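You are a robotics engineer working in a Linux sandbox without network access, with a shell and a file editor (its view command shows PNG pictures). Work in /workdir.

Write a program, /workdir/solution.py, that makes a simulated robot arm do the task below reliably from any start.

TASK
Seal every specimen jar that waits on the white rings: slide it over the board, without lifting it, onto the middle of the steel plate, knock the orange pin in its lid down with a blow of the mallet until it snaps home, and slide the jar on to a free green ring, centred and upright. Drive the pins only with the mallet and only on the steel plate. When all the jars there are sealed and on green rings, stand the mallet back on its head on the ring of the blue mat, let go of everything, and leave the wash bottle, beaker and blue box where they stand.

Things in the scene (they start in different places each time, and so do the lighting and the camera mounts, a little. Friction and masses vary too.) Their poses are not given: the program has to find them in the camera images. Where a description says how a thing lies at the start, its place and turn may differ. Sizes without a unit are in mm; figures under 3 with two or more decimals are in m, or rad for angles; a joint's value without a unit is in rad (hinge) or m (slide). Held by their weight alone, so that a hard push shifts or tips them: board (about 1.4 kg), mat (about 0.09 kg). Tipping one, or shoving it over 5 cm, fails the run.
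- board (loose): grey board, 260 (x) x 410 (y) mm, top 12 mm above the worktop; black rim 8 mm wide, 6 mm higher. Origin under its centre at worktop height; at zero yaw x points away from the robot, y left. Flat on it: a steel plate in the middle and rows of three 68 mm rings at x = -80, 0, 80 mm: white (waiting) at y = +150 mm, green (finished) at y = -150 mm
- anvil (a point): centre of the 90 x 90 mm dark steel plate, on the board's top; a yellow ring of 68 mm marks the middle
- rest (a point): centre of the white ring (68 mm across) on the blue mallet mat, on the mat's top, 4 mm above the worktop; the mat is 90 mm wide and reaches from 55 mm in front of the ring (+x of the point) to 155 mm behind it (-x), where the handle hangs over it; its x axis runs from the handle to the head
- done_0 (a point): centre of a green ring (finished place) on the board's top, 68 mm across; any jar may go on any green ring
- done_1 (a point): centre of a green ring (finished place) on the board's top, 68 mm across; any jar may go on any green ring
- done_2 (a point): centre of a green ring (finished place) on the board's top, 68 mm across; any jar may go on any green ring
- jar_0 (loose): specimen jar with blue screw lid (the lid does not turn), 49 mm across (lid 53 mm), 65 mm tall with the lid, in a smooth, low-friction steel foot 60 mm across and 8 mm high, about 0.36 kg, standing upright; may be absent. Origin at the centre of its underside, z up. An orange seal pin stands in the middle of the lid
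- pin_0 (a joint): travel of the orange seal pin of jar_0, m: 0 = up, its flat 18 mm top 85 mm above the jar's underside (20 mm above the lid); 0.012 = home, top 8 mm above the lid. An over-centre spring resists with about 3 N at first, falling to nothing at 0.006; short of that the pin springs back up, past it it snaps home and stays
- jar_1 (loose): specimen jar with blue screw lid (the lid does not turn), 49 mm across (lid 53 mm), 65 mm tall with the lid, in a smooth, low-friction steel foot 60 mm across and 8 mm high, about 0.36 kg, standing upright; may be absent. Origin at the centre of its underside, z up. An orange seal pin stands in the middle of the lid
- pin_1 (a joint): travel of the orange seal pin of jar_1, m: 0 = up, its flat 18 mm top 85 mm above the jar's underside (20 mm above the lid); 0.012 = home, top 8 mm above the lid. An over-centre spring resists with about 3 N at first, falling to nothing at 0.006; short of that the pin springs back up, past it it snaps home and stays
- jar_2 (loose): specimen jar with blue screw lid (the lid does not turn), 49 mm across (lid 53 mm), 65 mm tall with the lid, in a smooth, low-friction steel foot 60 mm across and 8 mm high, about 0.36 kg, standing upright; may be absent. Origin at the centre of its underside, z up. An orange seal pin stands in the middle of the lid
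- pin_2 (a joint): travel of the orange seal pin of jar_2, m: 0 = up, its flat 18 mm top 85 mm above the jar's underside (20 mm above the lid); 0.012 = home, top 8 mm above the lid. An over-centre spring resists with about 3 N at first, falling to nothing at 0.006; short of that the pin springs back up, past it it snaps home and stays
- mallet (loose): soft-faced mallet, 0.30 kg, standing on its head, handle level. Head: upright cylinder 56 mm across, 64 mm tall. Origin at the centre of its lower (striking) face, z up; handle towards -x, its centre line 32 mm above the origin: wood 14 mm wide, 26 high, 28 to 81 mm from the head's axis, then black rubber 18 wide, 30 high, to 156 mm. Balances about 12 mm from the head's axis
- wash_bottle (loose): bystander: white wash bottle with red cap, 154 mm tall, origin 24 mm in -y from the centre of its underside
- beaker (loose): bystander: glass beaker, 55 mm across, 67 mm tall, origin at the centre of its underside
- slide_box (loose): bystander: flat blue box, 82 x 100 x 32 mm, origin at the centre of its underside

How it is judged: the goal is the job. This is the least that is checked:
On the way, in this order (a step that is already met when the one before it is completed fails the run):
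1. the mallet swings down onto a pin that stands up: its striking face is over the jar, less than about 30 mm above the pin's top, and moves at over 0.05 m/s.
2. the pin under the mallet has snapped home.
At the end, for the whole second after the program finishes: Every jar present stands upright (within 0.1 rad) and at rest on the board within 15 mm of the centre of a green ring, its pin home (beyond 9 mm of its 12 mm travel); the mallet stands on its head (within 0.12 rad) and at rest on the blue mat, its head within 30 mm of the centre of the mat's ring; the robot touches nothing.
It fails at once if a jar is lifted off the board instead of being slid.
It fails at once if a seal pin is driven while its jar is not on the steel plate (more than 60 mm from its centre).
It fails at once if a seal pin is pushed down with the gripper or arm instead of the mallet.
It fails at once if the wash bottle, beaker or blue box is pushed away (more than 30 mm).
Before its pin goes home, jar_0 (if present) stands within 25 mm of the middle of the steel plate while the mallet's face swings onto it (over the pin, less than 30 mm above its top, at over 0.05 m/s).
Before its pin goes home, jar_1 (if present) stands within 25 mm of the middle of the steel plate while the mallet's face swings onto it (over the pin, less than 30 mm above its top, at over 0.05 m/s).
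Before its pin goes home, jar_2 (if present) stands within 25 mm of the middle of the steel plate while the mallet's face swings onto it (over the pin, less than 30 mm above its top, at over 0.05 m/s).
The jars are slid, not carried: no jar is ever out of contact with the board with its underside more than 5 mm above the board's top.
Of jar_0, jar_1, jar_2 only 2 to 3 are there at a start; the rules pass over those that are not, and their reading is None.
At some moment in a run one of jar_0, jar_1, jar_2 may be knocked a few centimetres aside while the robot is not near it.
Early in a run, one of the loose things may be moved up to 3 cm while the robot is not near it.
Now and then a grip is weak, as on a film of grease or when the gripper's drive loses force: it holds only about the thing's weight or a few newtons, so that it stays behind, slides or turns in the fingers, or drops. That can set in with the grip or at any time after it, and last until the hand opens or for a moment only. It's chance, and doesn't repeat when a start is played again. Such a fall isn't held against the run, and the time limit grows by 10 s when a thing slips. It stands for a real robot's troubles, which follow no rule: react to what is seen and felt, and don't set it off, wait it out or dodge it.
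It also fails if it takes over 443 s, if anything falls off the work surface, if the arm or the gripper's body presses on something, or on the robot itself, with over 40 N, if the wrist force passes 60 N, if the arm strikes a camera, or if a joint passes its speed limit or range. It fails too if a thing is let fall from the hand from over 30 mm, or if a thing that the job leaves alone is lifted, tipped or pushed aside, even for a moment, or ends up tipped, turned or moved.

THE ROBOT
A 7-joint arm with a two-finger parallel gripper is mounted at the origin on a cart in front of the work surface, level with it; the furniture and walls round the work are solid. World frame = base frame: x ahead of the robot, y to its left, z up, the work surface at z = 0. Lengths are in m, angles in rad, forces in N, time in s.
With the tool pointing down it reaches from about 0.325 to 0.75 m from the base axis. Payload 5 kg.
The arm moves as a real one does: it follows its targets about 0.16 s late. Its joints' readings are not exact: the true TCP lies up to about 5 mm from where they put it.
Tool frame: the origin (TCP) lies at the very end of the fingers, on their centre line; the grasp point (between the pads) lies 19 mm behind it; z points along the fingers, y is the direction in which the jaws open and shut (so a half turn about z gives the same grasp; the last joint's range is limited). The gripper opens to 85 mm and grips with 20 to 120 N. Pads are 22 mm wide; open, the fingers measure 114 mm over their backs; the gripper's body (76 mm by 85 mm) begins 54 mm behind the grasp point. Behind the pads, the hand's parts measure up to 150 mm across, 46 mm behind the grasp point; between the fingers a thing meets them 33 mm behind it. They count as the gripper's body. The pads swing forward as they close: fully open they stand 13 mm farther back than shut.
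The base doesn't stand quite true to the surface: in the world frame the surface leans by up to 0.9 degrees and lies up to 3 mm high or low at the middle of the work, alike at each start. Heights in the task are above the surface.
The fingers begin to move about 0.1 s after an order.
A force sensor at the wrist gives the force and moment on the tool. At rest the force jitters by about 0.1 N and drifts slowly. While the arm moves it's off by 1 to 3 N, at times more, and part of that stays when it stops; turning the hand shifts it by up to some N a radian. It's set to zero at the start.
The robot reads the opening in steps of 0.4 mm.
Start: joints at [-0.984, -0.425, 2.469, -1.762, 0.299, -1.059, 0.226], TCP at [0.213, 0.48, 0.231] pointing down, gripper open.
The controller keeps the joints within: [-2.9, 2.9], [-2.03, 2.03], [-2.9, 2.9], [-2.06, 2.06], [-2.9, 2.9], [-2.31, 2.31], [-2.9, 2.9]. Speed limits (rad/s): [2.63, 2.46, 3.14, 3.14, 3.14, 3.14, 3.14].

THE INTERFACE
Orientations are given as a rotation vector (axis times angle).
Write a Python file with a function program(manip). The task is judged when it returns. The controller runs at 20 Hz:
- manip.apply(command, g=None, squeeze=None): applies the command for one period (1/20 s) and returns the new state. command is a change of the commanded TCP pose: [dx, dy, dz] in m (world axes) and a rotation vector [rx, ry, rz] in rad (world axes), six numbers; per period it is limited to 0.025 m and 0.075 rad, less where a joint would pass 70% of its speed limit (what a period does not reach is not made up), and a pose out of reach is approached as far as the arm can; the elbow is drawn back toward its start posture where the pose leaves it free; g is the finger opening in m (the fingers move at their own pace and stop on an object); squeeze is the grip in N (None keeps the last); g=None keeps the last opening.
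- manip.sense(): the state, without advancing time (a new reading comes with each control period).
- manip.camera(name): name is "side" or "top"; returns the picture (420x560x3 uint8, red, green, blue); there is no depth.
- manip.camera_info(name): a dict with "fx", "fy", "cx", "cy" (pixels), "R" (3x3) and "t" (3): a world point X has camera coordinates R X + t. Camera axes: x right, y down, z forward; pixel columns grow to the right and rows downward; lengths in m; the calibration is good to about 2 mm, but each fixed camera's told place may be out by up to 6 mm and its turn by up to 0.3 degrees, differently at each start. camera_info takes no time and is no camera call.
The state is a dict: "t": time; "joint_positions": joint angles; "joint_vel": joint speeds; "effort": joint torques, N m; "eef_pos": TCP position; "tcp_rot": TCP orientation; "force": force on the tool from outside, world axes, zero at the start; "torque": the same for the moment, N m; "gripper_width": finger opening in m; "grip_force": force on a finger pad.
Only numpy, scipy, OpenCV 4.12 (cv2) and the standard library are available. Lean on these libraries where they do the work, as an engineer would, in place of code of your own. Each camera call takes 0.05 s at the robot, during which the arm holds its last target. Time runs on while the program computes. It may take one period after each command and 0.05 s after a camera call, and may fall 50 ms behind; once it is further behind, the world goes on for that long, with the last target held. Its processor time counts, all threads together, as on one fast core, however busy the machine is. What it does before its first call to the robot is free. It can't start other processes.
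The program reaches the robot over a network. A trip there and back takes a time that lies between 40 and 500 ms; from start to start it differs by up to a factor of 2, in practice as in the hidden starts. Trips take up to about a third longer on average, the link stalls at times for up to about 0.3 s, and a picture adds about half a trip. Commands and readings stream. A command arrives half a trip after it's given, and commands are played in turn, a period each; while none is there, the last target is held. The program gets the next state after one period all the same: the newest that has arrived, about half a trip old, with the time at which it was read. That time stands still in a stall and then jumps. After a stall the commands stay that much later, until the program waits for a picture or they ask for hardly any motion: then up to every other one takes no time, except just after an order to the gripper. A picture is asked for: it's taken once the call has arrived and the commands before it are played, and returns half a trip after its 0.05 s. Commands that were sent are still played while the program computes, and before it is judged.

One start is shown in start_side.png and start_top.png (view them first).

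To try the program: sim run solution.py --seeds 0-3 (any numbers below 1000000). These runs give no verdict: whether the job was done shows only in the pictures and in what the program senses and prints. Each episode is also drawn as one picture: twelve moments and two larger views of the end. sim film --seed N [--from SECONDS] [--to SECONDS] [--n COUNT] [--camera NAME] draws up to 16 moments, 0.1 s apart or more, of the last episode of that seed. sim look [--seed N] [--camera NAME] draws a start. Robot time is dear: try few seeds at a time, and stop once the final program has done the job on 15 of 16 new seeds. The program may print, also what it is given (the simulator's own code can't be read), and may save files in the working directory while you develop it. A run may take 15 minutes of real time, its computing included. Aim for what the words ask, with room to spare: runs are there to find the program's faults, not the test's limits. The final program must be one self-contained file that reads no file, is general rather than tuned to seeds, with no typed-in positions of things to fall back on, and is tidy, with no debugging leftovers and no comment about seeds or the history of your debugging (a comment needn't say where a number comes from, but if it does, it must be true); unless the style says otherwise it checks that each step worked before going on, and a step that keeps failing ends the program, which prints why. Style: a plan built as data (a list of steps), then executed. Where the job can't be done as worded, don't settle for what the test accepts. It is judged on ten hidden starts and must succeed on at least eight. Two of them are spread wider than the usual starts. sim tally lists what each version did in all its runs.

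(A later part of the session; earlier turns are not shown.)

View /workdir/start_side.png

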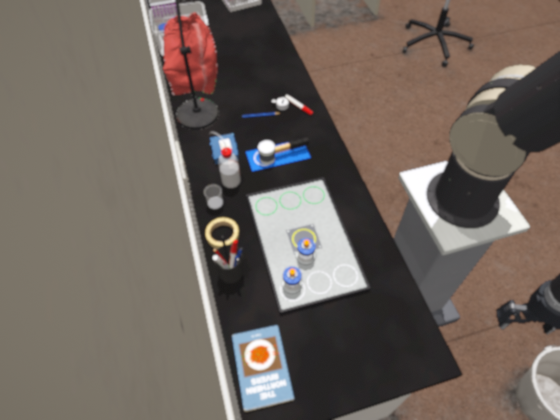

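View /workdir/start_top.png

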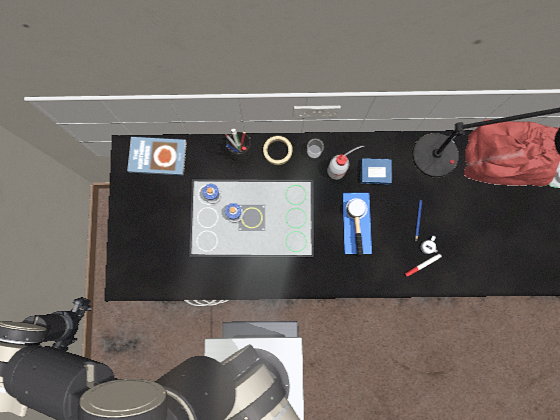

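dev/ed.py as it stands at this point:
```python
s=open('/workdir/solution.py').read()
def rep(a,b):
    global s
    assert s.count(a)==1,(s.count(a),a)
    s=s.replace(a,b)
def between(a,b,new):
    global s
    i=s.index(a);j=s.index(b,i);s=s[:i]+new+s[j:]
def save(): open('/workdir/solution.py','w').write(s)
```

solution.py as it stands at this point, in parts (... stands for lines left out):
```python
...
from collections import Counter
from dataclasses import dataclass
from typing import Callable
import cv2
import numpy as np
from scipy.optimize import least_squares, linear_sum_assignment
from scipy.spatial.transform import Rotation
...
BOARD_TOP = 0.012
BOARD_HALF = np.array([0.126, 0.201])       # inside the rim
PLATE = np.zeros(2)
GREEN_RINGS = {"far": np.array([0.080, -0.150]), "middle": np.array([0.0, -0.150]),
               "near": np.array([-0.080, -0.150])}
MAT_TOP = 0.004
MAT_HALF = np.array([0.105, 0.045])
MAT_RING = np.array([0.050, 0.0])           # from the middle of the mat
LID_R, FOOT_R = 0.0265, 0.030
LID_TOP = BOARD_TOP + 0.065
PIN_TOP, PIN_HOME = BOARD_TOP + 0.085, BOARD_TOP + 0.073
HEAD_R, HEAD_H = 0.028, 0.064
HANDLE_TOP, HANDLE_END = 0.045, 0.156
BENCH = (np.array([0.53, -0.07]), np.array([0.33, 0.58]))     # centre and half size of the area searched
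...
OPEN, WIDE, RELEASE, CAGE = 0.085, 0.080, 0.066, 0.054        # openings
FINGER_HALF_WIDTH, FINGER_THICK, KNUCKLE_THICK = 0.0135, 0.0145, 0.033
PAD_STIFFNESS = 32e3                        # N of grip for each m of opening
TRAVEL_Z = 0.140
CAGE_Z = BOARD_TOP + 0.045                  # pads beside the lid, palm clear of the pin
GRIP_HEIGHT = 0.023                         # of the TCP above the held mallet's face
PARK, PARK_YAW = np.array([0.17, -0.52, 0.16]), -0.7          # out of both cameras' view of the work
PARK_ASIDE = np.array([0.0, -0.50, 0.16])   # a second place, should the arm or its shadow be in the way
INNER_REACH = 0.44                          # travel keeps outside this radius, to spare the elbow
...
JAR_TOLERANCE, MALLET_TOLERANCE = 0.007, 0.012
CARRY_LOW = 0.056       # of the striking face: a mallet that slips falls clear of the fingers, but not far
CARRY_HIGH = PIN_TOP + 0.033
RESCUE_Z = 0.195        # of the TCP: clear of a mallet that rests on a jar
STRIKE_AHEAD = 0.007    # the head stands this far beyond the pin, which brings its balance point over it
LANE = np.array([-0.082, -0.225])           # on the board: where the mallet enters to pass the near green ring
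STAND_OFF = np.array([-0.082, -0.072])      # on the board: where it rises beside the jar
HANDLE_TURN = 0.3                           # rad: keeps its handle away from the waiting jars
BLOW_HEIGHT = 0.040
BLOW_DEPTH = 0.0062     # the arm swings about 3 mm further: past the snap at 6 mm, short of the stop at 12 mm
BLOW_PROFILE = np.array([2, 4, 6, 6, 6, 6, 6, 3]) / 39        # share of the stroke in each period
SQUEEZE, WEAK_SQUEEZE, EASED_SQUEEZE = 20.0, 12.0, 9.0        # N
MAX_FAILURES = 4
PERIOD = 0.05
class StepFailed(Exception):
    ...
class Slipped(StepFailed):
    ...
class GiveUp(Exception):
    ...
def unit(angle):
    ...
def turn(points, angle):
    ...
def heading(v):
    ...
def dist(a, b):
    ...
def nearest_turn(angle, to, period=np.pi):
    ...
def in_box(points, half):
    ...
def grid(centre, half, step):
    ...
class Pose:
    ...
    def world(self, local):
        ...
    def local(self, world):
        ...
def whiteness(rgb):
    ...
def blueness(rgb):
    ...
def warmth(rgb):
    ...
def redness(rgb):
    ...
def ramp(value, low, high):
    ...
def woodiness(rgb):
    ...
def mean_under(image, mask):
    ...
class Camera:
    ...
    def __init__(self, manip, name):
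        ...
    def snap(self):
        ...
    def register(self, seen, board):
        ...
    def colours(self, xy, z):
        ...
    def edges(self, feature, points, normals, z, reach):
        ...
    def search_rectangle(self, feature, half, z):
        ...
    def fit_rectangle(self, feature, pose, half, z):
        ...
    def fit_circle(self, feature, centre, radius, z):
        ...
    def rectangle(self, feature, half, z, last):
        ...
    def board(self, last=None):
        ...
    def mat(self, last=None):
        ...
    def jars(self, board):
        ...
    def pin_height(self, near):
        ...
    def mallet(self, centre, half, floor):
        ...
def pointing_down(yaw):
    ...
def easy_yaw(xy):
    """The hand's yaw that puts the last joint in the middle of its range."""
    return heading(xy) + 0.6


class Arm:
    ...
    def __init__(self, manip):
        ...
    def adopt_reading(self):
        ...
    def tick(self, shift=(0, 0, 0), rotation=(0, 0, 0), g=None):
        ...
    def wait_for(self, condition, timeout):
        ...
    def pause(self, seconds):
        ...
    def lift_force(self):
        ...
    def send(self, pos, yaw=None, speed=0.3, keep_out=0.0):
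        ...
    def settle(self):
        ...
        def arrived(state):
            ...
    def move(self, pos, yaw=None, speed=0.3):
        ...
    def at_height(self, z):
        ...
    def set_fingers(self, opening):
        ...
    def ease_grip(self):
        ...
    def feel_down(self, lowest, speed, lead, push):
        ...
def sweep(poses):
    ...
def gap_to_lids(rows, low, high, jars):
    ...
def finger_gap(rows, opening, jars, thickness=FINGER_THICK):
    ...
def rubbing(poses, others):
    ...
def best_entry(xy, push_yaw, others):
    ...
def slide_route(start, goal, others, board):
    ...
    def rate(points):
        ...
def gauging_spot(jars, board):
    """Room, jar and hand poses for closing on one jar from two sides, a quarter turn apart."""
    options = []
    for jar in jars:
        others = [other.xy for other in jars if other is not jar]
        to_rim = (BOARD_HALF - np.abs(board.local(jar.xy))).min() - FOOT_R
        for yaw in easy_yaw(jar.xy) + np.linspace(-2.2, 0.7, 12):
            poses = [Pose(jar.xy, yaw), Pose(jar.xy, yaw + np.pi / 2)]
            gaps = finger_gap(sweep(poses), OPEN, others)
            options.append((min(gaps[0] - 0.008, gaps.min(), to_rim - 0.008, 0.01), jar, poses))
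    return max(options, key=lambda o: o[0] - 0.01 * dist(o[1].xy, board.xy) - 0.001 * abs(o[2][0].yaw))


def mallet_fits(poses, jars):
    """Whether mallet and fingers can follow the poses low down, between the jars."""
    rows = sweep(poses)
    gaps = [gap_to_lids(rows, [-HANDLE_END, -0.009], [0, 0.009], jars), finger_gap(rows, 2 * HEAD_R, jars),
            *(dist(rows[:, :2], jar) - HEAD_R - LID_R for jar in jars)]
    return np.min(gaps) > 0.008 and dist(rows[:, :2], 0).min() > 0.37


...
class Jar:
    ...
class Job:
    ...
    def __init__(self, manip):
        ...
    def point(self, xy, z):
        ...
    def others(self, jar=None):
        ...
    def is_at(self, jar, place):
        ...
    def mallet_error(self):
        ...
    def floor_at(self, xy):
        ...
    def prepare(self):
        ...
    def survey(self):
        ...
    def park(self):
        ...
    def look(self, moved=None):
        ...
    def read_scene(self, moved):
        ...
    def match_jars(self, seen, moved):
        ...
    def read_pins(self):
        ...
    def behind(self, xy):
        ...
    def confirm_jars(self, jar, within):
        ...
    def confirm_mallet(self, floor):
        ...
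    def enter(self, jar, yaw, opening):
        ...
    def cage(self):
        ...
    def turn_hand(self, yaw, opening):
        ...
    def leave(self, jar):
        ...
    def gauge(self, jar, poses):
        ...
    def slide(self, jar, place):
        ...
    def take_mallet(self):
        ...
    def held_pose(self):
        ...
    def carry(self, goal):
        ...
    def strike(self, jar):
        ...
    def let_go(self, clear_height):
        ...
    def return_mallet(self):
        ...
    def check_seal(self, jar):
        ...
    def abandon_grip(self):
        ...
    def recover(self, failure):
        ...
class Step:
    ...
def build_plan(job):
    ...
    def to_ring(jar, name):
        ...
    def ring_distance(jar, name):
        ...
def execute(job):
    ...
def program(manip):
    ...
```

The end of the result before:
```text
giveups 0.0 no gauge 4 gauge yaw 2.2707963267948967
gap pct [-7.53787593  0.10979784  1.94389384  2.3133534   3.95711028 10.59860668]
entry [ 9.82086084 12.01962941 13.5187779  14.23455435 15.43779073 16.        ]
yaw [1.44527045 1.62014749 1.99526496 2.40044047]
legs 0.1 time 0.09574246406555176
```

```bash
cd /workdir/dev; python3 - <<'E'
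from ed import *
rep("return heading(xy) + 0.6","return heading(xy) + 0.45")
between("        for yaw in easy_yaw(jar.xy) + np.linspace(-2.2","def mallet_fits",'''        for swivel in np.linspace(-1.5, 1.5, 13):
            poses = [Pose(jar.xy, easy_yaw(jar.xy) + swivel + side * np.pi / 4) for side in (-1, 1)]
            gaps = finger_gap(sweep(poses), OPEN, others)
            room = min(gaps[0] - 0.008, gaps.min(), to_rim - 0.008, 0.01)
            options.append((room - 0.01 * dist(jar.xy, board.xy) - 0.001 * abs(swivel), room, jar, poses))
    return max(options, key=lambda option: option[0])[1:]


''')
save()
E
cd ..; cp solution.py dev/solution_dev.py; sed -i '/# DEV$/d' solution.py; awk 'length>120{print FILENAME": "FNR}' solution.py; python3 -m pyflakes solution.py 2>/dev/null; sed -n '1,70p;255,800p' solution.py
```

```text
"""Seal specimen jars: slide each to the steel plate, strike its pin, slide it to a green ring.

Jars are pushed inside a loose cage of the two fingers, so they always rest on the board.
The mallet is held across its head, where it balances. The arm is very stiff, so the height
of each pin is felt before the blow, and the grip is eased before the mallet is set down.
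"""
from collections import Counter
from dataclasses import dataclass
from typing import Callable

import cv2
import numpy as np
from scipy.optimize import least_squares, linear_sum_assignment
from scipy.spatial.transform import Rotation

# ---- The things (m); heights are above the worktop ----
BOARD_TOP = 0.012
BOARD_HALF = np.array([0.126, 0.201])       # inside the rim
PLATE = np.zeros(2)
GREEN_RINGS = {"far": np.array([0.080, -0.150]), "middle": np.array([0.0, -0.150]),
               "near": np.array([-0.080, -0.150])}
MAT_TOP = 0.004
MAT_HALF = np.array([0.105, 0.045])
MAT_RING = np.array([0.050, 0.0])           # from the middle of the mat
LID_R, FOOT_R = 0.0265, 0.030
LID_TOP = BOARD_TOP + 0.065
PIN_TOP, PIN_HOME = BOARD_TOP + 0.085, BOARD_TOP + 0.073
HEAD_R, HEAD_H = 0.028, 0.064
HANDLE_TOP, HANDLE_END = 0.045, 0.156
BENCH = (np.array([0.53, -0.07]), np.array([0.33, 0.58]))     # centre and half size of the area searched

# ---- The hand (m) ----
OPEN, WIDE, RELEASE, CAGE = 0.085, 0.080, 0.066, 0.054        # openings
FINGER_HALF_WIDTH, FINGER_THICK, KNUCKLE_THICK = 0.0135, 0.0145, 0.033
PAD_STIFFNESS = 32e3                        # N of grip for each m of opening
TRAVEL_Z = 0.140
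CAGE_Z = BOARD_TOP + 0.045                  # pads beside the lid, palm clear of the pin
GRIP_HEIGHT = 0.023                         # of the TCP above the held mallet's face
PARK, PARK_YAW = np.array([0.17, -0.52, 0.16]), -0.7          # out of both cameras' view of the work
PARK_ASIDE = np.array([0.0, -0.50, 0.16])   # a second place, should the arm or its shadow be in the way
INNER_REACH = 0.44                          # travel keeps outside this radius, to spare the elbow

# ---- The work ----
JAR_TOLERANCE, MALLET_TOLERANCE = 0.007, 0.012
CARRY_LOW = 0.056       # of the striking face: a mallet that slips falls clear of the fingers, but not far
CARRY_HIGH = PIN_TOP + 0.033
RESCUE_Z = 0.195        # of the TCP: clear of a mallet that rests on a jar
STRIKE_AHEAD = 0.007    # the head stands this far beyond the pin, which brings its balance point over it
LANE = np.array([-0.082, -0.225])           # on the board: where the mallet enters to pass the near green ring
STAND_OFF = np.array([-0.082, -0.072])      # on the board: where it rises beside the jar
HANDLE_TURN = 0.3                           # rad: keeps its handle away from the waiting jars
BLOW_HEIGHT = 0.040
BLOW_DEPTH = 0.0062     # the arm swings about 3 mm further: past the snap at 6 mm, short of the stop at 12 mm
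BLOW_PROFILE = np.array([2, 4, 6, 6, 6, 6, 6, 3]) / 39        # share of the stroke in each period
SQUEEZE, WEAK_SQUEEZE, EASED_SQUEEZE = 20.0, 12.0, 9.0        # N
MAX_FAILURES = 4
PERIOD = 0.05


class StepFailed(Exception):
    """A step did not have its effect; it may be tried again."""


class Slipped(StepFailed):
    """The grip on the mallet has given way."""


class GiveUp(Exception):
    """The job cannot be finished safely."""

        """The mallet standing on its head at height floor: a white disc, then wood, then black rubber."""
        step = 0.004
        xy = grid(centre, np.asarray(half) + HANDLE_END, step)
        handle = self.colours(xy, floor + HANDLE_TOP)
        wood, rubber = woodiness(handle), 1 - ramp(handle.max(axis=-1), 110, 170)
        offsets = grid(0, HANDLE_END, step)
        cap = mean_under(ramp(whiteness(self.colours(xy, floor + HEAD_H)), 0.3, 1.0),
                         dist(offsets, 0) < HEAD_R - 0.003) * in_box(xy - centre, half)
        yaws = np.arange(0, 2 * np.pi, 0.1)
        scores = np.array([mean_under(wood, in_box(turn(offsets, -yaw) + [0.057, 0], [0.021, 0.005]))
                           * mean_under(rubber, in_box(turn(offsets, -yaw) + [0.115, 0], [0.030, 0.006]))
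                           for yaw in yaws])
        score, yaw = cap * scores.max(axis=0), yaws[scores.argmax(axis=0)]
        while score.max() > 0.2:
            guess = Pose(xy.reshape(-1, 2)[score.argmax()], yaw.flat[score.argmax()])
            score[dist(xy, guess.xy) < 0.012] = 0
            head, roundness = self.fit_circle(whiteness, guess.xy, HEAD_R, floor + HEAD_H - 0.003)
            if roundness > 0.7:
                near = in_box(guess.local(xy) + [0.060, 0], [0.022, 0.016])
                return Pose(head, heading(head - np.average(xy[near], axis=0, weights=wood[near])))
        return None


# ---- Motion ----

def pointing_down(yaw):
    return Rotation.from_euler("z", yaw) * Rotation.from_euler("x", np.pi)


def easy_yaw(xy):
    """The hand's yaw that puts the last joint in the middle of its range."""
    return heading(xy) + 0.45


class Arm:
    """Moves of the down-pointing hand. pos, rot and yaw are what has been commanded."""

    def __init__(self, manip):
        self.manip = manip
        self.state = manip.sense()
        self.adopt_reading()
        self.yaw = heading(self.rot.apply([1, 0, 0]))
        self.least_grip = 0.0       # a pad force below this means that the mallet is slipping

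    def adopt_reading(self):
        self.pos = np.array(self.state["eef_pos"], float)
        self.rot = Rotation.from_rotvec(self.state["tcp_rot"])

    def tick(self, shift=(0, 0, 0), rotation=(0, 0, 0), g=None):
        self.pos = self.pos + shift
        self.rot = Rotation.from_rotvec(rotation) * self.rot
        self.state = self.manip.apply(np.r_[shift, rotation].astype(float), g, SQUEEZE)
        if self.state["grip_force"] < self.least_grip:
            self.least_grip = 0.0
            raise Slipped(f"the grip on the mallet fell to {self.state['grip_force']:.0f} N")
        return self.state

    def wait_for(self, condition, timeout):
        """Hold still until the condition has held for three readings in a row."""
        end, streak = self.state["t"] + timeout, 0
        while streak < 3 and self.state["t"] < end:
            before = self.state["t"]
            if self.tick()["t"] > before:
                streak = streak + 1 if condition(self.state) else 0
        return streak >= 3

    def pause(self, seconds):
        self.wait_for(lambda state: False, seconds)

    def lift_force(self):
        """The upward force on the hand, averaged over a moment at rest."""
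        return np.mean([self.tick()["force"][2] for _ in range(5)])

    def send(self, pos, yaw=None, speed=0.3, keep_out=0.0):
        """Stream a smooth straight move, bent outward where it would pass within keep_out of the base."""
        start, start_yaw = self.pos, self.yaw
        yaw = start_yaw if yaw is None else yaw
        length = dist(pos, start)
        seconds = np.pi / 2 * max(length / speed, abs(yaw - start_yaw) / 1.0, np.sqrt(length / 0.4), 0.1)
        lean = (self.rot * pointing_down(start_yaw).inv()).as_rotvec()
        n = int(np.ceil(seconds / PERIOD))
        s = (1 - np.cos(np.pi * np.arange(1, n + 1) / n)) / 2
        line = start + s[:, None] * (pos - start)
        radius = dist(line[:, :2], 0)
        limit = np.minimum(keep_out, dist(start[:2], 0) * (1 - s) + dist(pos[:2], 0) * s)
        line[:, :2] *= (np.maximum(radius, limit) / radius)[:, None]
        for share, point in zip(s, line):
            self.yaw = start_yaw + share * (yaw - start_yaw)
            rot = Rotation.from_rotvec((1 - share) * lean) * pointing_down(self.yaw)
            self.tick(point - self.pos, (rot * self.rot.inv()).as_rotvec())

    def settle(self):
        """Wait until the arm is where it was sent; make up what the controller left out."""
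        goal = self.pos

        def arrived(state):
            twist = (Rotation.from_rotvec(state["tcp_rot"]) * self.rot.inv()).magnitude()
            return dist(state["eef_pos"], goal) < 0.0015 and twist < 0.012

        for _ in range(3):
            if self.wait_for(arrived, 2.2):
                return
            self.adopt_reading()
            self.send(goal, speed=0.1)
        raise GiveUp(f"the arm cannot reach {np.round(goal, 3)}")

    def move(self, pos, yaw=None, speed=0.3):
        self.send(pos, yaw, speed)
        self.settle()

    def at_height(self, z):
        return np.r_[self.pos[:2], z]

    def set_fingers(self, opening):
        self.tick(g=opening)
        return self.wait_for(lambda s: abs(s["gripper_width"] - opening) < 0.001, 2.5)

    def ease_grip(self):
        """Loosen the grip until it acts as a slip clutch against anything rigid."""
        self.least_grip = min(self.least_grip, 1.0)
        opening = self.state["gripper_width"] - 0.0002
        for _ in range(4):
            excess = self.state["grip_force"] - EASED_SQUEEZE
            if excess < 4:
                break
            opening += excess / PAD_STIFFNESS
            self.tick(g=opening)
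            self.pause(1.0)

    def feel_down(self, lowest, speed, lead, push):
        """Sink until something pushes back with that force and give its height; None if nothing is met.

        The command never runs more than lead ahead of the reading, whatever the network's delay.
        """
        heights, forces = [], [self.lift_force()] * 10
        end = self.state["t"] + 25
        while self.state["eef_pos"][2] > lowest + 0.001 and self.state["t"] < end:
            floor = max(lowest, self.state["eef_pos"][2] - lead)
            state = self.tick((0, 0, -np.clip(self.pos[2] - floor, 0, speed * PERIOD)))
            heights.append(state["eef_pos"][2])
            forces.append(state["force"][2])
            if min(forces[-3:]) > np.median(forces[-20:-3]) + push:
                return heights[-3:][0]
        return None


# ---- Routes ----

def sweep(poses):
    """Closely spaced (x, y, yaw) rows along a list of poses."""
    rows = [np.r_[pose.xy, pose.yaw] for pose in poses]
    return np.vstack([np.linspace(a, b, 2 + int(max(dist(a[:2], b[:2]) / 0.005, abs(a[2] - b[2]) / 0.12)))
                      for a, b in zip(rows, rows[1:])])


def gap_to_lids(rows, low, high, jars):
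    """Per (x, y, yaw) row, the gap from a box in that frame to the nearest of the jars' lids."""
    gap = np.full(len(rows), 1.0)
    forward = unit(rows[:, 2])
    for jar in jars:
        offset = jar - rows[:, :2]
        local = np.c_[(offset * forward).sum(axis=1), (offset * turn(forward, np.pi / 2)).sum(axis=1)]
        gap = np.minimum(gap, dist(local, np.clip(local, low, high)) - LID_R)
    return gap


def finger_gap(rows, opening, jars, thickness=FINGER_THICK):
    half = np.array([FINGER_HALF_WIDTH, opening / 2 + thickness])
    return gap_to_lids(rows, -half, half, jars)


def rubbing(poses, others):
    """How much the moving jar and the fingers crowd the other jars along the way."""
    rows = sweep(poses)
    gaps = [finger_gap(rows, RELEASE, others)] + [dist(rows[:, :2], other) - 2 * FOOT_R for other in others]
    return np.maximum(0.004 - np.array(gaps), 0).sum()


def best_entry(xy, push_yaw, others):
    """Cost, margin, yaw and opening with which to lower the fingers round a jar."""
    yaws = push_yaw + np.linspace(-1.5, 1.5, 13)
    rows = np.c_[np.tile(xy, (len(yaws), 1)), yaws]
    turning = 0.04 * np.sqrt(np.abs(yaws - push_yaw)) \
        + [10 * rubbing([Pose(xy, yaw), Pose(xy, push_yaw)], others) for yaw in yaws]
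    options = []
    for opening in (OPEN, 0.078, 0.072, RELEASE):
        margins = np.minimum(opening / 2 - LID_R, finger_gap(rows, opening, others))
        costs = turning + 8 * (0.016 - margins) + 100 * np.maximum(0.008 - margins, 0)
        options += zip(costs, margins, yaws, [opening] * len(yaws))
    return min(options)


def slide_route(start, goal, others, board):
    """Opening and hand poses that push a jar to the goal, the jaws always along the way."""
    def rate(points):
        poses = []
        for a, b in zip(points, points[1:]):
            yaw = nearest_turn(heading(b - a) + np.pi / 2, poses[-1].yaw if poses else 0.0)
            poses += [Pose(a, yaw), Pose(b, yaw)]
        cost, margin, entry_yaw, opening = best_entry(start, poses[0].yaw, others)
        cost += dist(points[:-1], np.array(points[1:])).sum() + 0.04 * len(poses) + 10 * rubbing(poses, others)
        return cost, margin, opening, [Pose(start, entry_yaw)] + poses

    options = [rate([start, goal])]
    if options[0][0] > dist(start, goal) + 0.16:
        corners = board.world(grid(0, BOARD_HALF - FOOT_R - 0.010, 0.028).reshape(-1, 2))
        options += [rate([start, corner, goal]) for corner in corners
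                    if min(dist(corner, start), dist(corner, goal)) > 0.02
                    and dist(corner, start) + dist(corner, goal) < dist(start, goal) + 0.2]
    _, margin, opening, poses = min(options, key=lambda option: option[0])
    if margin < 0.003:
        raise GiveUp("there is no room for the fingers beside the jar")
    yaws = [pose.yaw for pose in poses]
    middle = (min(yaws) + max(yaws)) / 2
    half_turns = nearest_turn(middle, easy_yaw((start + goal) / 2)) - middle
    return opening, [Pose(pose.xy, pose.yaw + half_turns) for pose in poses]


def gauging_spot(jars, board):
    """Room, jar and hand poses for closing on one jar from two sides, a quarter turn apart."""
    options = []
    for jar in jars:
        others = [other.xy for other in jars if other is not jar]
        to_rim = (BOARD_HALF - np.abs(board.local(jar.xy))).min() - FOOT_R
        for swivel in np.linspace(-1.5, 1.5, 13):
            poses = [Pose(jar.xy, easy_yaw(jar.xy) + swivel + side * np.pi / 4) for side in (-1, 1)]
            gaps = finger_gap(sweep(poses), OPEN, others)
            room = min(gaps[0] - 0.008, gaps.min(), to_rim - 0.008, 0.01)
            options.append((room - 0.01 * dist(jar.xy, board.xy) - 0.001 * abs(swivel), room, jar, poses))
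    return max(options, key=lambda option: option[0])[1:]


def mallet_fits(poses, jars):
    """Whether mallet and fingers can follow the poses low down, between the jars."""
    rows = sweep(poses)
    gaps = [gap_to_lids(rows, [-HANDLE_END, -0.009], [0, 0.009], jars), finger_gap(rows, 2 * HEAD_R, jars),
            *(dist(rows[:, :2], jar) - HEAD_R - LID_R for jar in jars)]
    return np.min(gaps) > 0.008 and dist(rows[:, :2], 0).min() > 0.37


# ---- The job ----

@dataclass(eq=False)
class Jar:
    name: str
    xy: np.ndarray
    struck: bool = False
    sealed: bool = False


class Job:
    """What is known of the scene, in the top camera's frame, and the steps that change it."""

    def __init__(self, manip):
        self.arm = Arm(manip)
        self.top, self.side = Camera(manip, "top"), Camera(manip, "side")
        self.board = self.mat = self.mallet = None
        self.jars = []
        self.offset = np.zeros(2)       # from the top camera's frame to the arm's
        self.gauged = False
        self.grip_turn = 0.0            # the hand's yaw less the held mallet's
        self.holding = False
        self.let_go_at = None
        self.perch = None               # the jar on which the mallet has come to rest, if any
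        self.parked = False
        self.disturbed = False

    def point(self, xy, z):
        return np.r_[xy + self.offset, z]

    def others(self, jar=None):
        return [other.xy for other in self.jars if other is not jar]

    def is_at(self, jar, place):
        return dist(jar.xy, self.board.world(place)) < JAR_TOLERANCE

    def mallet_error(self):
        return dist(self.mallet.xy, self.mat.world(MAT_RING))

    def floor_at(self, xy):
        if in_box(self.board.local(xy), BOARD_HALF + HEAD_R):
            return BOARD_TOP
        return MAT_TOP if in_box(self.mat.local(xy), MAT_HALF + 0.01) else 0.0

    # -- Looking --

    def prepare(self):
        """Swing the shoulder over to lean forward, the only posture that reaches all the work, and survey."""
        arm = self.arm
        for _ in range(3):
            arm.send(np.array([0.25, 0.35, 0.40]), -1.0)
            arm.move(np.array([0.55, -0.10, 0.30]), 0.5)
            if arm.state["joint_positions"][1] > 0.2:
                break
        else:
            raise GiveUp("the shoulder did not swing forward")
        self.park()
        self.survey()
        self.look()
        if len(self.jars) < 2:
            raise GiveUp("fewer than two jars are seen")

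    def survey(self):
        """Bring the cameras into agreement on the board, seen by both while it lies still."""
        for _ in range(3):
            boards = []
            for camera in (self.top, self.side, self.top):
                camera.snap()
                boards.append(camera.board(boards[-1] if boards else None))
            before, from_side, self.board = boards
            if all(boards) and dist(before.xy, self.board.xy) < 0.002:
                self.top.register(self.board, self.board)
                self.side.register(from_side, self.board)
                self.offset = 0.4 * (from_side.xy - self.board.xy)
                return
        raise GiveUp("the board is not seen by both cameras")

    def park(self):
        if not self.parked:
            self.arm.send(self.arm.at_height(max(self.arm.pos[2], TRAVEL_Z)))
            self.arm.send(PARK, PARK_YAW, 0.35, INNER_REACH)
            self.parked = True

    def look(self, moved=None):
        """Park the arm and find everything again; only the jar moved is expected somewhere new."""
        self.park()
        for attempt in range(4):
            if attempt == 2:
                self.arm.move(PARK_ASIDE)
            self.top.snap()
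            missing = self.read_scene(moved)
            if not missing:
                self.read_pins()
                self.arm.settle()
                return
        raise GiveUp(f"{missing} is not seen")

    def read_scene(self, moved):
        """Update everything from the top picture; names what could not be found, if anything."""
        board, mat = self.top.board(self.board), self.top.mat(self.mat)
        if board is None or mat is None:
            return "the board" if board is None else "the mat"
        self.board, self.mat = board, mat
        hidden = self.match_jars(self.top.jars(board), moved)
        self.perch = hidden[0] if hidden else None
        if hidden:
            self.mallet = self.top.mallet(self.perch.xy, 0.035, PIN_HOME)
            return None if self.mallet and len(hidden) == 1 else f"{hidden[-1].name}, upright on the board,"
        self.mallet = self.top.mallet(mat.world(MAT_RING), 0.06, MAT_TOP)
        if self.mallet is None and self.let_go_at is not None:
            fallen = self.top.mallet(self.let_go_at, 0.2, MAT_TOP)
            self.mallet = fallen and self.top.mallet(fallen.xy, 0.02, self.floor_at(fallen.xy))
        return None if self.mallet else "the mallet, standing on its head,"

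    def match_jars(self, seen, moved):
        """Give each known jar its new place and take in any new ones; returns the jars not seen."""
        distances = np.reshape([[dist(xy, jar.xy) for xy in seen] for jar in self.jars], (len(self.jars), len(seen)))
        match = dict(zip(*linear_sum_assignment(distances ** 2)))
        hidden = [jar for i, jar in enumerate(self.jars) if i not in match]
        for i, k in match.items():
            jar = self.jars[i]
            jar.xy = seen[k]
            if jar is not moved and distances[i, k] > JAR_TOLERANCE:
                print(f"    {jar.name} is found {1000 * distances[i, k]:.0f} mm from where it was left")
                self.disturbed = True
        for k, xy in enumerate(seen):
            if k not in match.values() and len(self.jars) < len(GREEN_RINGS):
                self.jars.append(Jar(f"jar {len(self.jars) + 1}", xy))
                self.disturbed = True
        return hidden

    def read_pins(self):
        doubtful = [jar for jar in self.jars if jar.struck and not jar.sealed and jar is not self.perch]
        if doubtful:
            self.side.snap()
        for jar in doubtful:
            jar.sealed = self.side.pin_height(jar.xy) < 0.0105

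    def behind(self, xy):
        """A place close to xy where the hand does not hide it from the side camera."""
        return xy + 0.07 * unit(heading(xy - self.side.eye[:2]))

    def confirm_jars(self, jar, within):
        """With the arm close by, make sure that the jar and its neighbours have stayed put."""
        self.side.snap()
        away = unit(heading(jar.xy - self.side.eye[:2]))
        in_view = [xy for xy in self.side.jars(self.board)
                   if dist(xy, jar.xy) < within and (xy - jar.xy) @ away < 0.03]
        if not any(dist(xy, jar.xy) < 0.009 for xy in in_view) or \
                any(dist(self.others(), xy).min() > 0.009 for xy in in_view):
            raise StepFailed("a jar is no longer where it was seen")

    def confirm_mallet(self, floor):
        """The same for the mallet; if the side camera cannot make it out, the top camera's word stands."""
        self.side.snap()
        head, roundness = self.side.fit_circle(whiteness, self.mallet.xy, HEAD_R, floor + HEAD_H - 0.003)
        if roundness < 0.6 or dist(head, self.mallet.xy) > 0.012:
            seen = self.side.mallet(self.mallet.xy, 0.05, floor)
            if seen and dist(seen.xy, self.mallet.xy) > 0.012:
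                raise StepFailed("the mallet is no longer where it was seen")

    # -- Jars --

    def enter(self, jar, yaw, opening):
        """Lower the open fingers round the jar's lid."""
        self.parked = False
        self.arm.tick(g=opening)
        self.arm.send(self.point(self.behind(jar.xy), TRAVEL_Z), yaw, 0.35, INNER_REACH)
        self.confirm_jars(jar, within=0.12)
        self.arm.move(self.point(jar.xy, TRAVEL_Z))
        self.arm.move(self.arm.at_height(CAGE_Z), speed=0.12)

    def cage(self):
        if not self.arm.set_fingers(CAGE):
            raise StepFailed("the fingers did not close round the lid")

    def turn_hand(self, yaw, opening):
        """Turn with the fingers clear of the lid; touching it, they would drag the jar sideways."""
        self.arm.set_fingers(opening)
        self.arm.move(self.arm.pos, yaw)

    def leave(self, jar):
        """Let go and look; gives how far the jar is seen from where the hand had it."""
        jar.xy = left_at = self.arm.state["eef_pos"][:2] - self.offset
        self.arm.set_fingers(RELEASE)
        self.look(moved=jar)
        return jar.xy - left_at

    def gauge(self, jar, poses):
        """Centre a jar under the hand from two sides: where it is then seen ties the cameras to the arm."""
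        self.enter(jar, poses[0].yaw, OPEN)
        self.cage()
        self.turn_hand(poses[1].yaw, OPEN)
        self.cage()
        error = self.leave(jar)
        if np.linalg.norm(error) > 0.018:
            raise StepFailed("the jar is not where the hand left it")
        self.offset = self.offset - error
        self.gauged = True

    def slide(self, jar, place):
        if self.is_at(jar, place):
            return
        arm = self.arm
        opening, poses = slide_route(jar.xy, self.board.world(place), self.others(jar), self.board)
        self.enter(jar, poses[0].yaw, opening)
        for leg_end in poses[2::2]:
            if abs(leg_end.yaw - arm.yaw) > 0.01:
                self.turn_hand(leg_end.yaw, RELEASE)
            self.cage()
            arm.move(self.point(leg_end.xy, CAGE_Z), speed=0.08)
        jaws = unit(arm.yaw + np.pi / 2)
        error = self.leave(jar)
        if np.linalg.norm(error) < 0.015:
            self.offset = self.offset - 0.6 * jaws * (error @ jaws)
        if not self.is_at(jar, place):
            raise StepFailed(f"the jar stands {1000 * dist(jar.xy, self.board.world(place)):.0f} mm off")

    # -- The mallet --

    def take_mallet(self):
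        arm, mallet = self.arm, self.mallet
        floor = PIN_HOME if self.perch else self.floor_at(mallet.xy)
        hover = RESCUE_Z if self.perch else TRAVEL_Z
        turns = np.array([0.0, 0.3, -0.3, 0.6, -0.6])
        rows = np.c_[np.tile(mallet.xy, (len(turns), 1)), mallet.yaw + turns]
        gaps = np.minimum(finger_gap(rows, OPEN, [] if self.perch else self.others(), KNUCKLE_THICK), 0.01)
        if gaps.max() < -0.008:
            raise GiveUp("there is no room for the fingers beside the mallet")
        to_turn = nearest_turn(self.mat.yaw - mallet.yaw, 0.0, 2 * np.pi)
        yaw = nearest_turn(mallet.yaw + turns[gaps.argmax()], easy_yaw(mallet.xy) - to_turn / 2)
        self.grip_turn = yaw - (self.mat.yaw - to_turn)

        self.parked = False
        arm.tick(g=OPEN)
        arm.send(self.point(self.behind(mallet.xy), hover), yaw, 0.35, INNER_REACH)
        self.confirm_mallet(floor)
        arm.move(self.point(mallet.xy, hover))
        arm.move(arm.at_height(floor + GRIP_HEIGHT + (0.006 if self.perch else 0)), speed=0.12)
        empty = arm.lift_force()
        arm.tick(g=CAGE)
        if not arm.wait_for(lambda s: abs(s["gripper_width"] - 2 * HEAD_R) < 0.002 and s["grip_force"] > 1, 2.5):
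            raise StepFailed("the fingers did not close on the mallet's head")
        self.holding, arm.least_grip = True, WEAK_SQUEEZE
        arm.move(arm.pos + [0, 0, 0.010], speed=0.05)
        weight = empty - arm.lift_force()
        if weight < 1.8:
            raise Slipped(f"the mallet stayed behind: the hand bears only {weight:.1f} N")

    def held_pose(self):
        return Pose(self.arm.pos[:2] - self.offset, self.arm.yaw - self.grip_turn)

    def carry(self, goal):
        """Take the mallet to the goal: low down if there is a free way, so that a fall does no harm."""
        start = self.held_pose()
        by_lane = [Pose(self.board.world(LANE), self.board.yaw + HANDLE_TURN), goal]
        low = next((poses for poses in ([goal], by_lane) if mallet_fits([start] + poses, self.others())), None)
        z = RESCUE_Z if self.perch else GRIP_HEIGHT + (CARRY_LOW if low else CARRY_HIGH)
        self.arm.send(self.arm.at_height(z), speed=0.15)
        for pose in low or [goal]:
            self.arm.send(self.point(pose.xy, z), pose.yaw + self.grip_turn, 0.2, 0.0 if low else INNER_REACH)

    def strike(self, jar):
        arm = self.arm
        beside = Pose(self.board.world(STAND_OFF), self.board.yaw + HANDLE_TURN)
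        self.carry(beside)
        self.confirm_jars(jar, within=0.04)
        high, on_pin = CARRY_HIGH + GRIP_HEIGHT, PIN_TOP + GRIP_HEIGHT
        may_be_home, jar.struck = jar.struck, True
        arm.send(arm.at_height(high), speed=0.2)
        arm.move(self.point(jar.xy + STRIKE_AHEAD * unit(beside.yaw), high), speed=0.2)
        if may_be_home:
            arm.ease_grip()     # a pin that is home is rigid
        free = arm.lift_force()
        contact = arm.feel_down(on_pin - (0.022 if may_be_home else 0.012), speed=0.008, lead=0.0027, push=1.1)
        if contact is None:
            raise StepFailed("no pin is felt under the mallet")
        jar.sealed = may_be_home and arm.wait_for(lambda s: s["force"][2] > free + 6, 1.2)
        arm.tick(g=CAGE)
        if not jar.sealed:
            arm.move(arm.at_height(contact + BLOW_HEIGHT), speed=0.1)
            for share in np.r_[BLOW_PROFILE, np.zeros(6)]:
                arm.tick((0, 0, -share * (BLOW_HEIGHT + BLOW_DEPTH)))
        arm.move(arm.at_height(high), speed=0.15)
        arm.send(self.point(beside.xy, high), speed=0.2)

    def let_go(self, clear_height):
        self.holding, self.arm.least_grip = False, 0.0
        self.let_go_at = self.held_pose().xy
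        self.arm.set_fingers(WIDE)
        self.arm.send(self.arm.at_height(clear_height))
        self.look()

    def return_mallet(self):
        arm = self.arm
        self.carry(Pose(self.mat.world(MAT_RING), self.mat.yaw))
        standing = MAT_TOP + GRIP_HEIGHT
        arm.move(arm.at_height(standing + 0.018), speed=0.1)
        arm.ease_grip()
        contact = arm.feel_down(standing - 0.012, speed=0.015, lead=0.006, push=2.0)
        if contact is None:
            raise Slipped("the mat is not felt under the mallet")
        self.let_go(TRAVEL_Z)
        if self.mallet_error() > MALLET_TOLERANCE:
            raise StepFailed(f"the mallet stands {1000 * self.mallet_error():.0f} mm off its ring")
```

```bash
cd /workdir; python3 - <<'E'
s=open('solution.py').read()
s=s.replace('"""Swing the shoulder over to lean forward, the only posture that reaches all the work, and survey."""','"""Swing the shoulder forward (in the start posture joint 1 meets its stop near the mat), and survey."""')
open('solution.py','w').write(s)
E
sed -n '/def check_seal/,$p' solution.py; sim run solution.py --seeds 100-105 | tee dev/f1.txt | grep -v -e ' s: slide' -e ' s: take' -e ' s: str' -e ' s: stand' -e ' s: check' -e ' s: gauge' -e printed
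```

```text
    def check_seal(self, jar):
        if not jar.sealed:
            raise StepFailed("the pin still stands up")

    def abandon_grip(self):
        """Stand a slipping mallet on what is under it, if it is still between the fingers, and let go."""
        arm = self.arm
        arm.least_grip = 0.0
        arm.settle()
        arm.pause(0.5)
        xy = self.held_pose().xy
        to_jar = dist(self.others(), xy).min()
        if arm.state["grip_force"] > 1:
            if 0.015 < to_jar < HEAD_R + FOOT_R and arm.pos[2] > PIN_HOME:
                arm.least_grip = 1.0    # half over a jar it would topple: it is carried back instead
                return
            arm.ease_grip()
            support = PIN_TOP if to_jar <= 0.015 else self.floor_at(xy)
            arm.move(arm.at_height(min(arm.pos[2], support + GRIP_HEIGHT)), speed=0.06)
        self.let_go(RESCUE_Z if to_jar < 0.12 else TRAVEL_Z)

    def recover(self, failure):
        """After a failed step: unless the mallet is firmly held, let go and look afresh."""
        if isinstance(failure, Slipped):
            self.abandon_grip()
        elif not self.holding and not self.parked:
            self.arm.set_fingers(max(self.arm.state["gripper_width"], RELEASE))
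            self.arm.send(self.arm.at_height(RESCUE_Z if self.perch else TRAVEL_Z))
            self.look()


# ---- The plan ----

@dataclass
class Step:
    title: str
    action: Callable
    args: tuple = ()


def build_plan(job):
    """The steps from the scene as last seen to the finished job; a stray mallet is put right first."""
    take = Step("take the mallet", job.take_mallet)
    put_back = Step("stand the mallet on its ring", job.return_mallet)
    waiting = sorted((jar for jar in job.jars if not jar.sealed), key=lambda jar: dist(jar.xy, job.board.xy))
    if job.holding:
        return [put_back]
    if job.mallet_error() > (0.050 if waiting else MALLET_TOLERANCE):
        return [take, put_back]
    plan = []
    if waiting and not job.gauged:
        room, jar, poses = gauging_spot(job.jars, job.board)
        if room > 0:
            plan += [Step(f"gauge the cameras on {jar.name}", job.gauge, (jar, poses))]

    free = list(GREEN_RINGS)

    def to_ring(jar, name):
        free.remove(name)
        step = Step(f"slide {jar.name} to the {name} green ring", job.slide, (jar, GREEN_RINGS[name]))
        return [] if jar.sealed and job.is_at(jar, GREEN_RINGS[name]) else [step]

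    def ring_distance(jar, name):
        return dist(jar.xy, job.board.world(GREEN_RINGS[name]))

    sealed = [jar for jar in job.jars if jar.sealed]
    for jar in sorted(sealed, key=lambda jar: min(ring_distance(jar, name) for name in GREEN_RINGS)):
        nearest = min(free, key=lambda name: ring_distance(jar, name))
        plan += to_ring(jar, nearest if ring_distance(jar, nearest) < 0.08 else free[0])
    for jar in waiting:
        plan += [Step(f"slide {jar.name} to the plate", job.slide, (jar, PLATE)),
                 take,
                 Step(f"strike the pin of {jar.name}", job.strike, (jar,)),
                 put_back,
                 Step(f"check the pin of {jar.name}", job.check_seal, (jar,)),
                 *to_ring(jar, free[0])]
    return plan


def execute(job):
    """Run the plan; build it anew when a step fails or something has been moved."""
    failures = Counter()
    while plan := build_plan(job):
        job.disturbed = False
        for step in plan:
            print(f"{job.arm.state['t']:5.1f} s: {step.title}")
            try:
                step.action(*step.args)
            except StepFailed as why:
                print(f"    failed: {why}")
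                failures[step.title] += 1
                if failures[step.title] >= MAX_FAILURES:
                    raise GiveUp(f"'{step.title}' keeps failing: {why}")
                job.recover(why)
                break
            del failures[step.title]
            if job.disturbed:
                break


def program(manip):
    job = Job(manip)
    try:
        job.prepare()
        execute(job)
    except GiveUp as why:
        print(f"Stopped at {job.arm.state['t']:.1f} s: {why}")
    else:
        rings = job.board.world(list(GREEN_RINGS.values()))
        worst = max(dist(rings, jar.xy).min() for jar in job.jars)
        print(f"Done at {job.arm.state['t']:.1f} s: {len(job.jars)} jars sealed, within {1000 * worst:.0f} mm of "
              f"their green rings; the mallet within {1000 * job.mallet_error():.0f} mm of its ring")
seed 100: ran (247.7 s, 1.94 s of it while the program computed)
  peaks (forces smoothed over 0.04 s; joint_speed as a share of its limit): {'wrist_N': 31.31, 'joint_speed': 0.66}
    Done at 246.1 s: 3 jars sealed, within 2 mm of their green rings; the mallet within 1 mm of its ring
seed 101: ran (172.82 s, 1.67 s of it while the program computed)
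  peaks (forces smoothed over 0.04 s; joint_speed as a share of its limit): {'wrist_N': 26.75, 'joint_speed': 0.61}
        failed: the jar stands 37 mm off
    Done at 171.3 s: 2 jars sealed, within 2 mm of their green rings; the mallet within 1 mm of its ring
seed 102: ran (248.66 s, 1.97 s of it while the program computed)
  peaks (forces smoothed over 0.04 s; joint_speed as a share of its limit): {'wrist_N': 24.44, 'joint_speed': 0.61}
    Done at 247.0 s: 3 jars sealed, within 1 mm of their green rings; the mallet within 1 mm of its ring
seed 103: ran (172.53 s, 1.52 s of it while the program computed)
  peaks (forces smoothed over 0.04 s; joint_speed as a share of its limit): {'wrist_N': 26.08, 'joint_speed': 0.63}
        jar 1 is found 36 mm from where it was left
    Done at 170.9 s: 2 jars sealed, within 1 mm of their green rings; the mallet within 1 mm of its ring
seed 104: ran (239.48 s, 2.09 s of it while the program computed)
  peaks (forces smoothed over 0.04 s; joint_speed as a share of its limit): {'wrist_N': 19.43, 'joint_speed': 0.61}
        failed: a jar is no longer where it was seen
        jar 2 is found 43 mm from where it was left
    Done at 237.9 s: 3 jars sealed, within 2 mm of their green rings; the mallet within 1 mm of its ring
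seed 105: ran (194.42 s, 1.74 s of it while the program computed)
  peaks (forces smoothed over 0.04 s; joint_speed as a share of its limit): {'wrist_N': 34.64, 'joint_speed': 0.65}
        failed: a jar is no longer where it was seen
        jar 1 is found 41 mm from where it was left
        failed: the mallet stayed behind: the hand bears only -1.6 N
    Done at 192.9 s: 2 jars sealed, within 2 mm of their green rings; the mallet within 0 mm of its ring
seed 100 drawn, picture: /workdir/pics/film_38_100.png
seed 101 drawn, picture: /workdir/pics/film_38_101.png
seed 102 drawn, picture: /workdir/pics/film_38_102.png
seed 103 drawn, picture: /workdir/pics/film_38_103.png
seed 104 drawn, picture: /workdir/pics/film_38_104.png
seed 105 drawn, picture: /workdir/pics/film_38_105.png
6 run
```

```bash
cd /workdir; sim tally | tail -8; grep -B3 -A3 "37 mm off" dev/f1.txt; python3 -c "
import cv2,numpy as np
ims=[cv2.imread(f'pics/film_38_{s}.png') for s in range(100,106)]
c=[np.hstack([i[800:1030,170:480],i[775:1005,830:1060]]) for i in ims]
cv2.imwrite('dev/a.png',cv2.resize(np.vstack([np.hstack(c[k:k+2]) for k in(0,2,4)]),None,fx=1.6,fy=1.6,interpolation=cv2.INTER_CUBIC))"
```

View /workdir/dev/a.png

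```text
version 3, dev/grab.py: 16 runs, on seeds 1-16; peak wrist force 0 N, highest fall 0 mm, largest shift of a thing to be left alone 0 mm
version 4, dev/exp3.py: 1 runs, on seeds 0; peak wrist force 3 N, highest fall 0 mm, largest shift of a thing to be left alone 0 mm
version 5, dev/exp3.py: 1 runs, on seeds 0; peak wrist force 46 N, highest fall 0 mm, largest shift of a thing to be left alone 0 mm
version 6, dev/devsol.py: 2 runs, on seeds 1-2; peak wrist force 42 N, highest fall 0 mm, largest shift of a thing to be left alone 0 mm
version 7, dev/devsol.py: 4 runs, on seeds 2-5; peak wrist force 30 N, highest fall 0 mm, largest shift of a thing to be left alone 0 mm
version 8, dev/devsol.py: 4 runs, on seeds 6-9; peak wrist force 34 N, highest fall 0 mm, largest shift of a thing to be left alone 0 mm
version 9, dev/devinj.py: 2 runs, on seeds 10-11; peak wrist force 28 N, highest fall 7 mm, largest shift of a thing to be left alone 0 mm
version 10, solution.py as it stands: 6 runs, on seeds 100-105; peak wrist force 35 N, highest fall 0 mm, largest shift of a thing to be left alone 0 mm
  printed:
     11.8 s: gauge the cameras on jar 2
     28.4 s: slide jar 2 to the plate
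        failed: the jar stands 37 mm off
     42.8 s: slide jar 2 to the plate
     55.0 s: take the mallet
     62.1 s: strike the pin of jar 2
```

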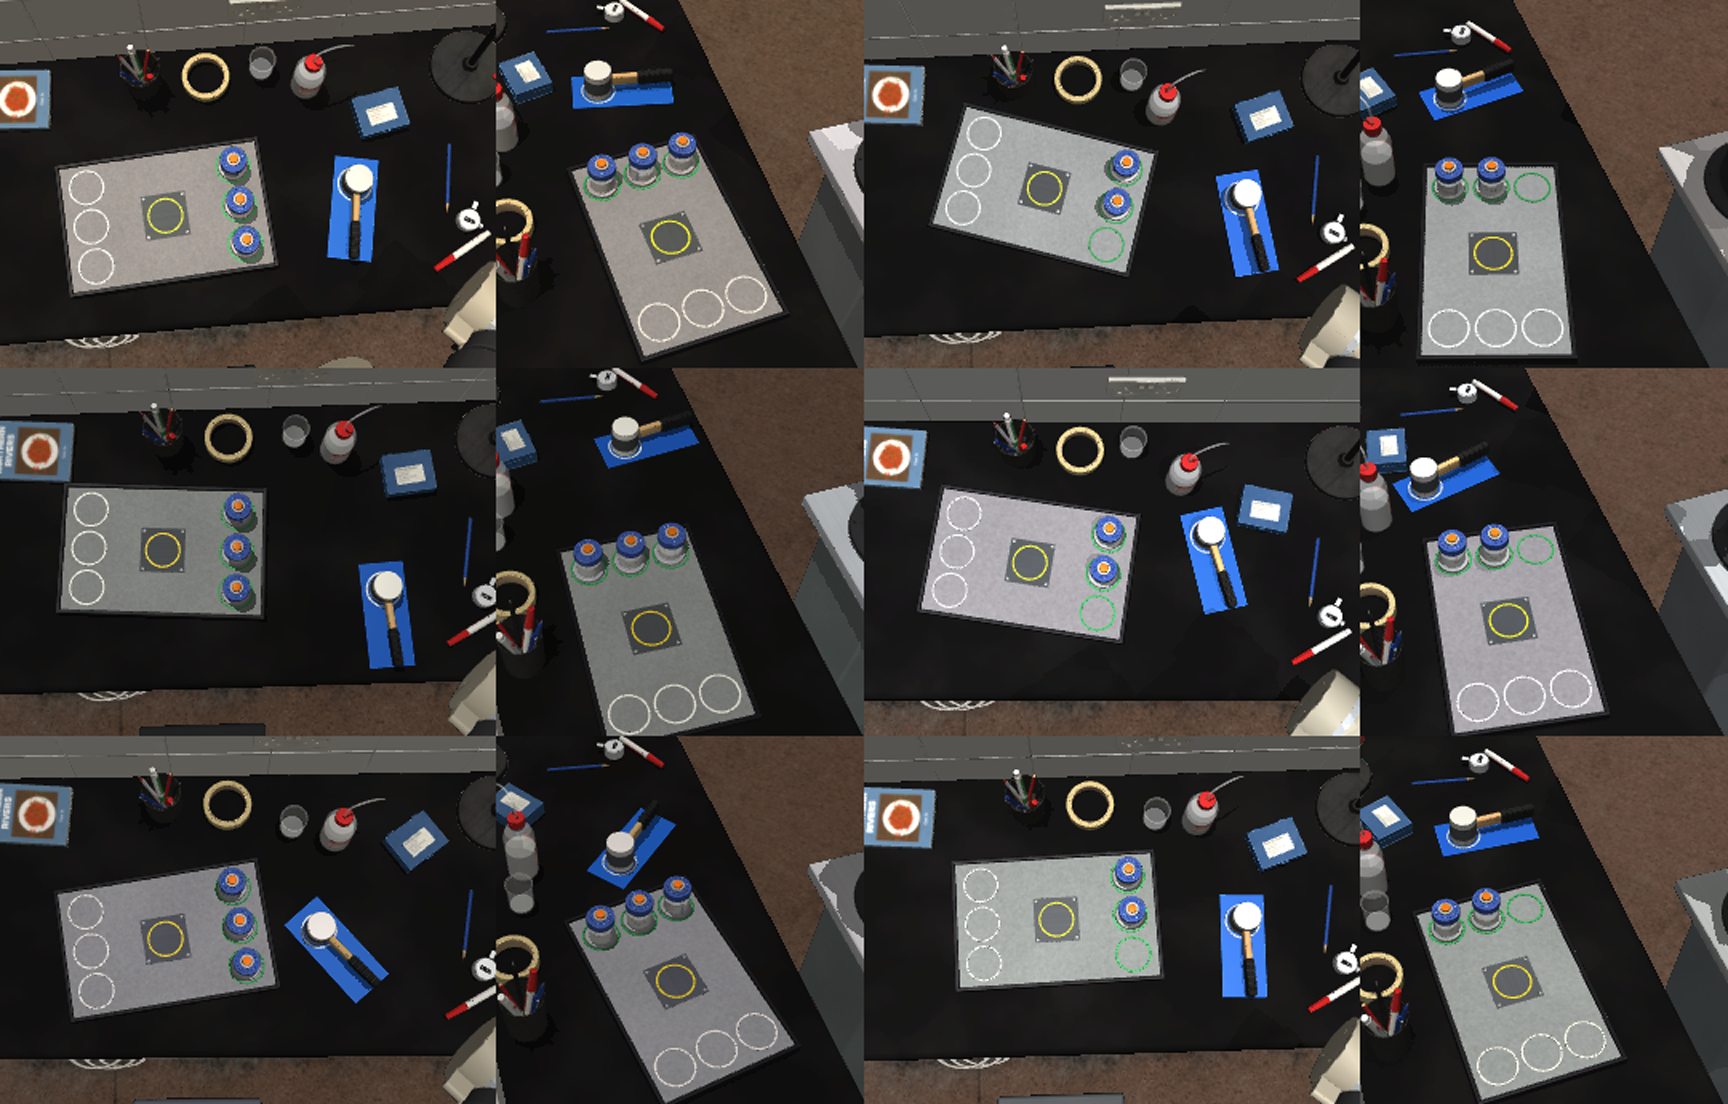

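```bash
cd /workdir && sim run solution.py --seeds 106-110 | tee dev/f2.txt | grep -v -e ' s: slide' -e ' s: take' -e ' s: str' -e ' s: stand' -e ' s: check' -e ' s: gauge' -e printed
```

```text
seed 106: ran (201.37 s, 1.82 s of it while the program computed)
  peaks (forces smoothed over 0.04 s; joint_speed as a share of its limit): {'wrist_N': 31.56, 'joint_speed': 0.64}
        failed: a jar is no longer where it was seen
        jar 2 is found 64 mm from where it was left
    Done at 199.8 s: 2 jars sealed, within 1 mm of their green rings; the mallet within 1 mm of its ring
seed 107: ran (253.28 s, 2.02 s of it while the program computed)
  peaks (forces smoothed over 0.04 s; joint_speed as a share of its limit): {'wrist_N': 28.17, 'joint_speed': 0.62}
        jar 2 is found 23 mm from where it was left
        jar 3 is found 7 mm from where it was left
    Done at 251.7 s: 3 jars sealed, within 1 mm of their green rings; the mallet within 1 mm of its ring
seed 108: ran (251.74 s, 2.08 s of it while the program computed)
  peaks (forces smoothed over 0.04 s; joint_speed as a share of its limit): {'wrist_N': 28.37, 'joint_speed': 0.63}
        failed: the grip on the mallet fell to 12 N
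        jar 1 is found 26 mm from where it was left
    Done at 250.2 s: 3 jars sealed, within 2 mm of their green rings; the mallet within 2 mm of its ring
seed 109: ran (15.41 s, 0.4 s of it while the program computed)
  peaks (forces smoothed over 0.04 s; joint_speed as a share of its limit): {'wrist_N': 0.47, 'joint_speed': 0.37}
    Stopped at 9.7 s: the board is not seen by both cameras
seed 110: ran (153.97 s, 1.48 s of it while the program computed)
  peaks (forces smoothed over 0.04 s; joint_speed as a share of its limit): {'wrist_N': 26.25, 'joint_speed': 0.49}
        jar 2 is found 38 mm from where it was left
    Done at 152.5 s: 2 jars sealed, within 2 mm of their green rings; the mallet within 3 mm of its ring
seed 106 drawn, picture: /workdir/pics/film_43_106.png
seed 107 drawn, picture: /workdir/pics/film_43_107.png
seed 108 drawn, picture: /workdir/pics/film_43_108.png
seed 109 drawn, picture: /workdir/pics/film_43_109.png
seed 110 drawn, picture: /workdir/pics/film_43_110.png
5 run
```

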